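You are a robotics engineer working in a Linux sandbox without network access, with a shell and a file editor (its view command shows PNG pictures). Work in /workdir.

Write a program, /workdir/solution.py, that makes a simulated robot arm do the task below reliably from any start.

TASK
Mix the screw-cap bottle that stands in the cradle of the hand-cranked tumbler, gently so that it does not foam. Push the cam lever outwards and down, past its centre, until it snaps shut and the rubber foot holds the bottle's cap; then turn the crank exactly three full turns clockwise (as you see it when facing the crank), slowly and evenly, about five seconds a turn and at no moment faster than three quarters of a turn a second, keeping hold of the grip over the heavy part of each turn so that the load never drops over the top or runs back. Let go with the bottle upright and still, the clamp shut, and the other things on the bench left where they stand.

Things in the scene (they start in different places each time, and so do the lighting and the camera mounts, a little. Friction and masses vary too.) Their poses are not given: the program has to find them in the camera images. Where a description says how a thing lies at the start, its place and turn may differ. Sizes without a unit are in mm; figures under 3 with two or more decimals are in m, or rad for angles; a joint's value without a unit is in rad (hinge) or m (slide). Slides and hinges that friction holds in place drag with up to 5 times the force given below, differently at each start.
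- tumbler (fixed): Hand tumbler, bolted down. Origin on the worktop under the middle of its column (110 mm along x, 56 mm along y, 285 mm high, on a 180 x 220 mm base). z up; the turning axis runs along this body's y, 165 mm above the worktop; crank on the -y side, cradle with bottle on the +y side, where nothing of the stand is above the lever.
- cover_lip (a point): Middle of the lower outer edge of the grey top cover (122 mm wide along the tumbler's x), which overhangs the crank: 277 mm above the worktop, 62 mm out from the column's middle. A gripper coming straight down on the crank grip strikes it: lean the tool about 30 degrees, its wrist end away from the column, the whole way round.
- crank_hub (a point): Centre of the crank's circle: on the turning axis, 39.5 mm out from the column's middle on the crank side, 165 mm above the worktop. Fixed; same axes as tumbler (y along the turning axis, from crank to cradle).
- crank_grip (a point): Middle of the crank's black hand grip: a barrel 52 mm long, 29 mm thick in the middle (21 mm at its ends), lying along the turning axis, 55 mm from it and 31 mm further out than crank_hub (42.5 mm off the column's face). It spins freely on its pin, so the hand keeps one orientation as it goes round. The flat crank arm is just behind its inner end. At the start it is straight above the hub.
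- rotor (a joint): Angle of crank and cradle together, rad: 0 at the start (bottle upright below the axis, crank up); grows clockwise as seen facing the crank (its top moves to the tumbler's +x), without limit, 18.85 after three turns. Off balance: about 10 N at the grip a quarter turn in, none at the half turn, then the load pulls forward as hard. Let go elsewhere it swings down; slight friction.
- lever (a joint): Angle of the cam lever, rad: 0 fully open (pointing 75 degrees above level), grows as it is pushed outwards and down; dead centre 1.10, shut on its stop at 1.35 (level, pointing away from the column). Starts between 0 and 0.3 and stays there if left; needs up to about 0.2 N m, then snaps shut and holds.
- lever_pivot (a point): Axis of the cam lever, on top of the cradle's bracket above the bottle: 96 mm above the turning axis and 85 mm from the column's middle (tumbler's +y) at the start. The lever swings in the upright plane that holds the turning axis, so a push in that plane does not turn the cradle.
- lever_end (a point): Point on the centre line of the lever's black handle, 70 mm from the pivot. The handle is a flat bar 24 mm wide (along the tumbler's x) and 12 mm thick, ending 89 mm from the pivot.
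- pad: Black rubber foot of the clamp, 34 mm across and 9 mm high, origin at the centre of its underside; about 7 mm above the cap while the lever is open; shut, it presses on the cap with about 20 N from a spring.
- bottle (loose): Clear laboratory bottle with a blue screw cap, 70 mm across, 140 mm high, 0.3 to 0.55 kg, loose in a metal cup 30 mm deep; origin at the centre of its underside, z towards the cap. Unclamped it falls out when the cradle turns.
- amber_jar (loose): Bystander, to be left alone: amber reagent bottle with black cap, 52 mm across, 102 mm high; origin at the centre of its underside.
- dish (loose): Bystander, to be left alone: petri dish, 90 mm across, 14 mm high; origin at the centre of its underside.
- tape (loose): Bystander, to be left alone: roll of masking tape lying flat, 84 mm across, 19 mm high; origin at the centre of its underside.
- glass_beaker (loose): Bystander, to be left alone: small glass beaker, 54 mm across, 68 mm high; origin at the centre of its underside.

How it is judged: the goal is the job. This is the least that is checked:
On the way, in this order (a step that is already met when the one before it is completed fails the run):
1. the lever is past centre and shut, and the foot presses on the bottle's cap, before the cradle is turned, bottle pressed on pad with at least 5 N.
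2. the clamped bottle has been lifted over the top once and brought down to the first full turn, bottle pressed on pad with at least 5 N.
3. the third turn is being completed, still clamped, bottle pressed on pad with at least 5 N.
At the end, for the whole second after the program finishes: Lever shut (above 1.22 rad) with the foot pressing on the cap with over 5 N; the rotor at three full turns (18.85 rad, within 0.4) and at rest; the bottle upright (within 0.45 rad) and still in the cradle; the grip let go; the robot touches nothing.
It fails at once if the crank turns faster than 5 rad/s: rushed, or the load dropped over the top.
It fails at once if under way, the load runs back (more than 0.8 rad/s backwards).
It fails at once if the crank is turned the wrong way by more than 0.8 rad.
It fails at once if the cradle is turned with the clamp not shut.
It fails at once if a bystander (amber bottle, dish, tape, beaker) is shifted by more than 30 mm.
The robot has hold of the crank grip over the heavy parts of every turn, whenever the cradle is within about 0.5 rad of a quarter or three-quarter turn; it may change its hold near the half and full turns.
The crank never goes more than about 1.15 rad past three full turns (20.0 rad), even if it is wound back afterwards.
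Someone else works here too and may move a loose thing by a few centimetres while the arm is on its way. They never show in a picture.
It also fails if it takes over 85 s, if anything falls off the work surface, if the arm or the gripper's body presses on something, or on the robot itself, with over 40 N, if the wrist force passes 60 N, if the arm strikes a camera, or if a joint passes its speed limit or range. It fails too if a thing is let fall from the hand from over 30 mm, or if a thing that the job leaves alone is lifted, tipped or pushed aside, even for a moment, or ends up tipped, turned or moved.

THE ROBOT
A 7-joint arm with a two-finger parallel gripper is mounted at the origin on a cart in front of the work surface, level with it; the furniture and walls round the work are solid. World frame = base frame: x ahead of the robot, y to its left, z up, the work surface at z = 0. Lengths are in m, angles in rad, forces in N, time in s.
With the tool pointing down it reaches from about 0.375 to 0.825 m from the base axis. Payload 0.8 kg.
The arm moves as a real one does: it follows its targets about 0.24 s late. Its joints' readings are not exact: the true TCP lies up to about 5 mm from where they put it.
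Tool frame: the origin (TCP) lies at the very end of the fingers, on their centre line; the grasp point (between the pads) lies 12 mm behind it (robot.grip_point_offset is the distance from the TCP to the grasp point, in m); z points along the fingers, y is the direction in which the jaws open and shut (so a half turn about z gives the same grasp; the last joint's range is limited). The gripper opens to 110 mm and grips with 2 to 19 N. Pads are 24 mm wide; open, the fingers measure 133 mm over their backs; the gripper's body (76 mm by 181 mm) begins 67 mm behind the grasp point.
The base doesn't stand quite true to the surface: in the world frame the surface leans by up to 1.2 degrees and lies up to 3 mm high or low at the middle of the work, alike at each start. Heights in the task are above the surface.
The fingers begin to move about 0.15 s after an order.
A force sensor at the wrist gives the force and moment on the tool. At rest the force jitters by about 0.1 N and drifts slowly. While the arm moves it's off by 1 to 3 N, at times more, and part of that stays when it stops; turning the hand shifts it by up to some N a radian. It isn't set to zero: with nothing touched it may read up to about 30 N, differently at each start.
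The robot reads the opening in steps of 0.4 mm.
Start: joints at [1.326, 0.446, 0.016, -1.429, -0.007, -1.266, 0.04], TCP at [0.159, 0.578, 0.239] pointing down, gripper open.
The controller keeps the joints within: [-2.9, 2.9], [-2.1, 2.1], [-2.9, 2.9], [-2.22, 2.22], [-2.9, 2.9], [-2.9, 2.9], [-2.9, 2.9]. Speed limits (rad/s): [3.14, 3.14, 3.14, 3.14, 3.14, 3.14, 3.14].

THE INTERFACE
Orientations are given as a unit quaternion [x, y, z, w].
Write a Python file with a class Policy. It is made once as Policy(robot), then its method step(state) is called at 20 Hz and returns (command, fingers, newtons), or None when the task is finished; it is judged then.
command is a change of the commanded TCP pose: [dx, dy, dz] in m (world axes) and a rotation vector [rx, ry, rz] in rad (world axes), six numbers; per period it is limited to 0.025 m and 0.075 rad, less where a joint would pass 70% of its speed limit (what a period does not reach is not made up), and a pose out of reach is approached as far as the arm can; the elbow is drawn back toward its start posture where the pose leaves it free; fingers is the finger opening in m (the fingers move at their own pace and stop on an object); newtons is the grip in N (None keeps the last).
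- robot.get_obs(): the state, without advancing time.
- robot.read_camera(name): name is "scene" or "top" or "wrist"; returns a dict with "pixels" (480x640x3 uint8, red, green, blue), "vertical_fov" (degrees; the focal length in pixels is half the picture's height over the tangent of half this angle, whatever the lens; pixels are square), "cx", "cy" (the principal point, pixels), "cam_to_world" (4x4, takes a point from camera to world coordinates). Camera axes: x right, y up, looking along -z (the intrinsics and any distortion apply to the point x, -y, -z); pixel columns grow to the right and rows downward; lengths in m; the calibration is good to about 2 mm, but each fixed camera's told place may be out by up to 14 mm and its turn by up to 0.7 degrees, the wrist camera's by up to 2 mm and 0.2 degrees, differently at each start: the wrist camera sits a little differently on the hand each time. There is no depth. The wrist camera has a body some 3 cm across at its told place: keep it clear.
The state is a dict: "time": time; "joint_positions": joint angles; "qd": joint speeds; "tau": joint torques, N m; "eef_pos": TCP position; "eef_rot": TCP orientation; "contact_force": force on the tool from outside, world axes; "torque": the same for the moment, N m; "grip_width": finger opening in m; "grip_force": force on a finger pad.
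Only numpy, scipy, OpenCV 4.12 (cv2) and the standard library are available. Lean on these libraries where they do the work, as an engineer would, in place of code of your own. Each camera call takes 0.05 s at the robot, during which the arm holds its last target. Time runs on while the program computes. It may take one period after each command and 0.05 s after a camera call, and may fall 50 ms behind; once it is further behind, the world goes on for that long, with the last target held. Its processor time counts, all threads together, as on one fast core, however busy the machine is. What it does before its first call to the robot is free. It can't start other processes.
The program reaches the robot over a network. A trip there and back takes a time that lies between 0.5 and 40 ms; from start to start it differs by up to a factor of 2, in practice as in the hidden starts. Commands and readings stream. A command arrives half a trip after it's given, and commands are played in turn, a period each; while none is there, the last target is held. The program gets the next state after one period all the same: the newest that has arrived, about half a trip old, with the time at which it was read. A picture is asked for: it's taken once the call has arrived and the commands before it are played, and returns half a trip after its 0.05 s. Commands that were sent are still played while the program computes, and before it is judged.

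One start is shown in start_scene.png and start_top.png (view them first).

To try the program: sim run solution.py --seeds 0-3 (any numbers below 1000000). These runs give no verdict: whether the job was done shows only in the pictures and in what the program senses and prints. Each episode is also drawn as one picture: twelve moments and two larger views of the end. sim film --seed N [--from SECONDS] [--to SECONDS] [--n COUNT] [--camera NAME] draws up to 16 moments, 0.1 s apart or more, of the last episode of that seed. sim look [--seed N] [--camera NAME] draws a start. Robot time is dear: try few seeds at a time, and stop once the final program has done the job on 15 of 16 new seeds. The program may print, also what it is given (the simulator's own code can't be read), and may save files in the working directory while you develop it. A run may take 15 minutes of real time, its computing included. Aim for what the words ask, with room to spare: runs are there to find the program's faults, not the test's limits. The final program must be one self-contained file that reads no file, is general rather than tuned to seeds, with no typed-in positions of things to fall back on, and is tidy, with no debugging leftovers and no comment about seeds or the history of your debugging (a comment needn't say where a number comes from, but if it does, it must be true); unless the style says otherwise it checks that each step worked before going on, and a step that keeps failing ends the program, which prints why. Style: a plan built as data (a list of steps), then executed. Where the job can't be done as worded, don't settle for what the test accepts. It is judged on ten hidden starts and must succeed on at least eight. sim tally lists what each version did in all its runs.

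View /workdir/start_scene.png

View /workdir/start_top.png

```bash
cd /workdir; ls -la; sim --help; sim run --help; sim look --help; sim film --help; nproc; python3 -V
```

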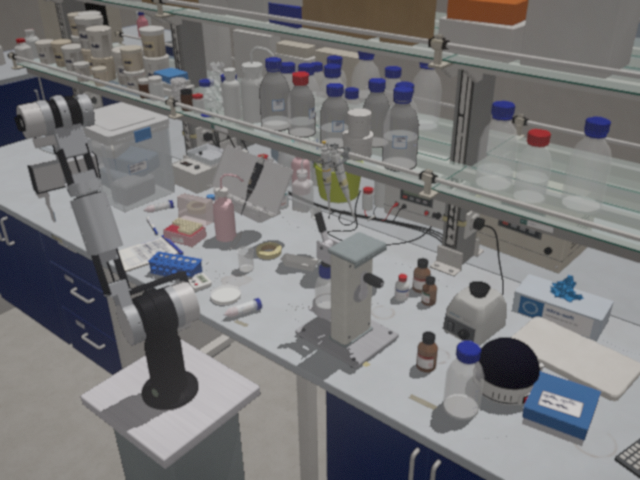

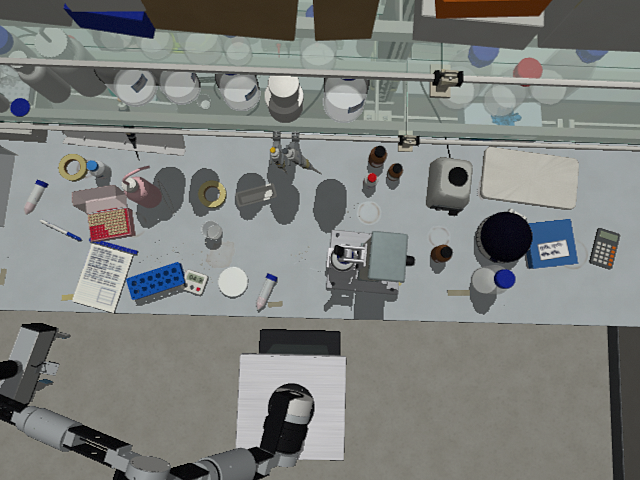

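```text
total 836
drwxr-xr-x  3 agent agent   4096 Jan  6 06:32 .
drwxr-xr-x 23 root  root    4096 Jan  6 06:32 ..
drwxr-xr-x  2 agent agent   4096 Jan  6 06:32 pics
-rw-r--r--  1 agent agent 405791 Jan  1  1970 start_scene.png
-rw-r--r--  1 agent agent 430861 Jan  1  1970 start_top.png
usage: sim [-h] {run,look,film,tally} ...

positional arguments:
  {run,look,film,tally}

options:
  -h, --help            show this help message and exit
usage: sim run [-h] [--seeds SEEDS] [--film] program

positional arguments:
  program

options:
  -h, --help     show this help message and exit
  --seeds SEEDS
  --film
usage: sim look [-h] [--seed SEED] [--camera CAMERA]

options:
  -h, --help       show this help message and exit
  --seed SEED
  --camera CAMERA
usage: sim film [-h] [--seed SEED] [--from START] [--to STOP] [--n N]
                [--camera CAMERA]

options:
  -h, --help       show this help message and exit
  --seed SEED
  --from START
  --to STOP
  --n N
  --camera CAMERA
4
Python 3.13.15
```

```bash
cd /workdir; for s in 1 2 3 4 5 6; do sim look --seed $s --camera top; done; sim look --seed 1 --camera wrist; sim look --seed 1; ls pics; python3 -c "import cv2,scipy,numpy;print(cv2.__version__,scipy.__version__,numpy.__version__)"; pip list 2>/dev/null
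```

```text
picture: /workdir/pics/look_1.png
picture: /workdir/pics/look_2.png
picture: /workdir/pics/look_3.png
picture: /workdir/pics/look_4.png
picture: /workdir/pics/look_5.png
picture: /workdir/pics/look_6.png
picture: /workdir/pics/look_7.png
picture: /workdir/pics/look_8.png
look_1.png
look_2.png
look_3.png
look_4.png
look_5.png
look_6.png
look_7.png
look_8.png
4.12.0 1.16.1 2.3.5
```

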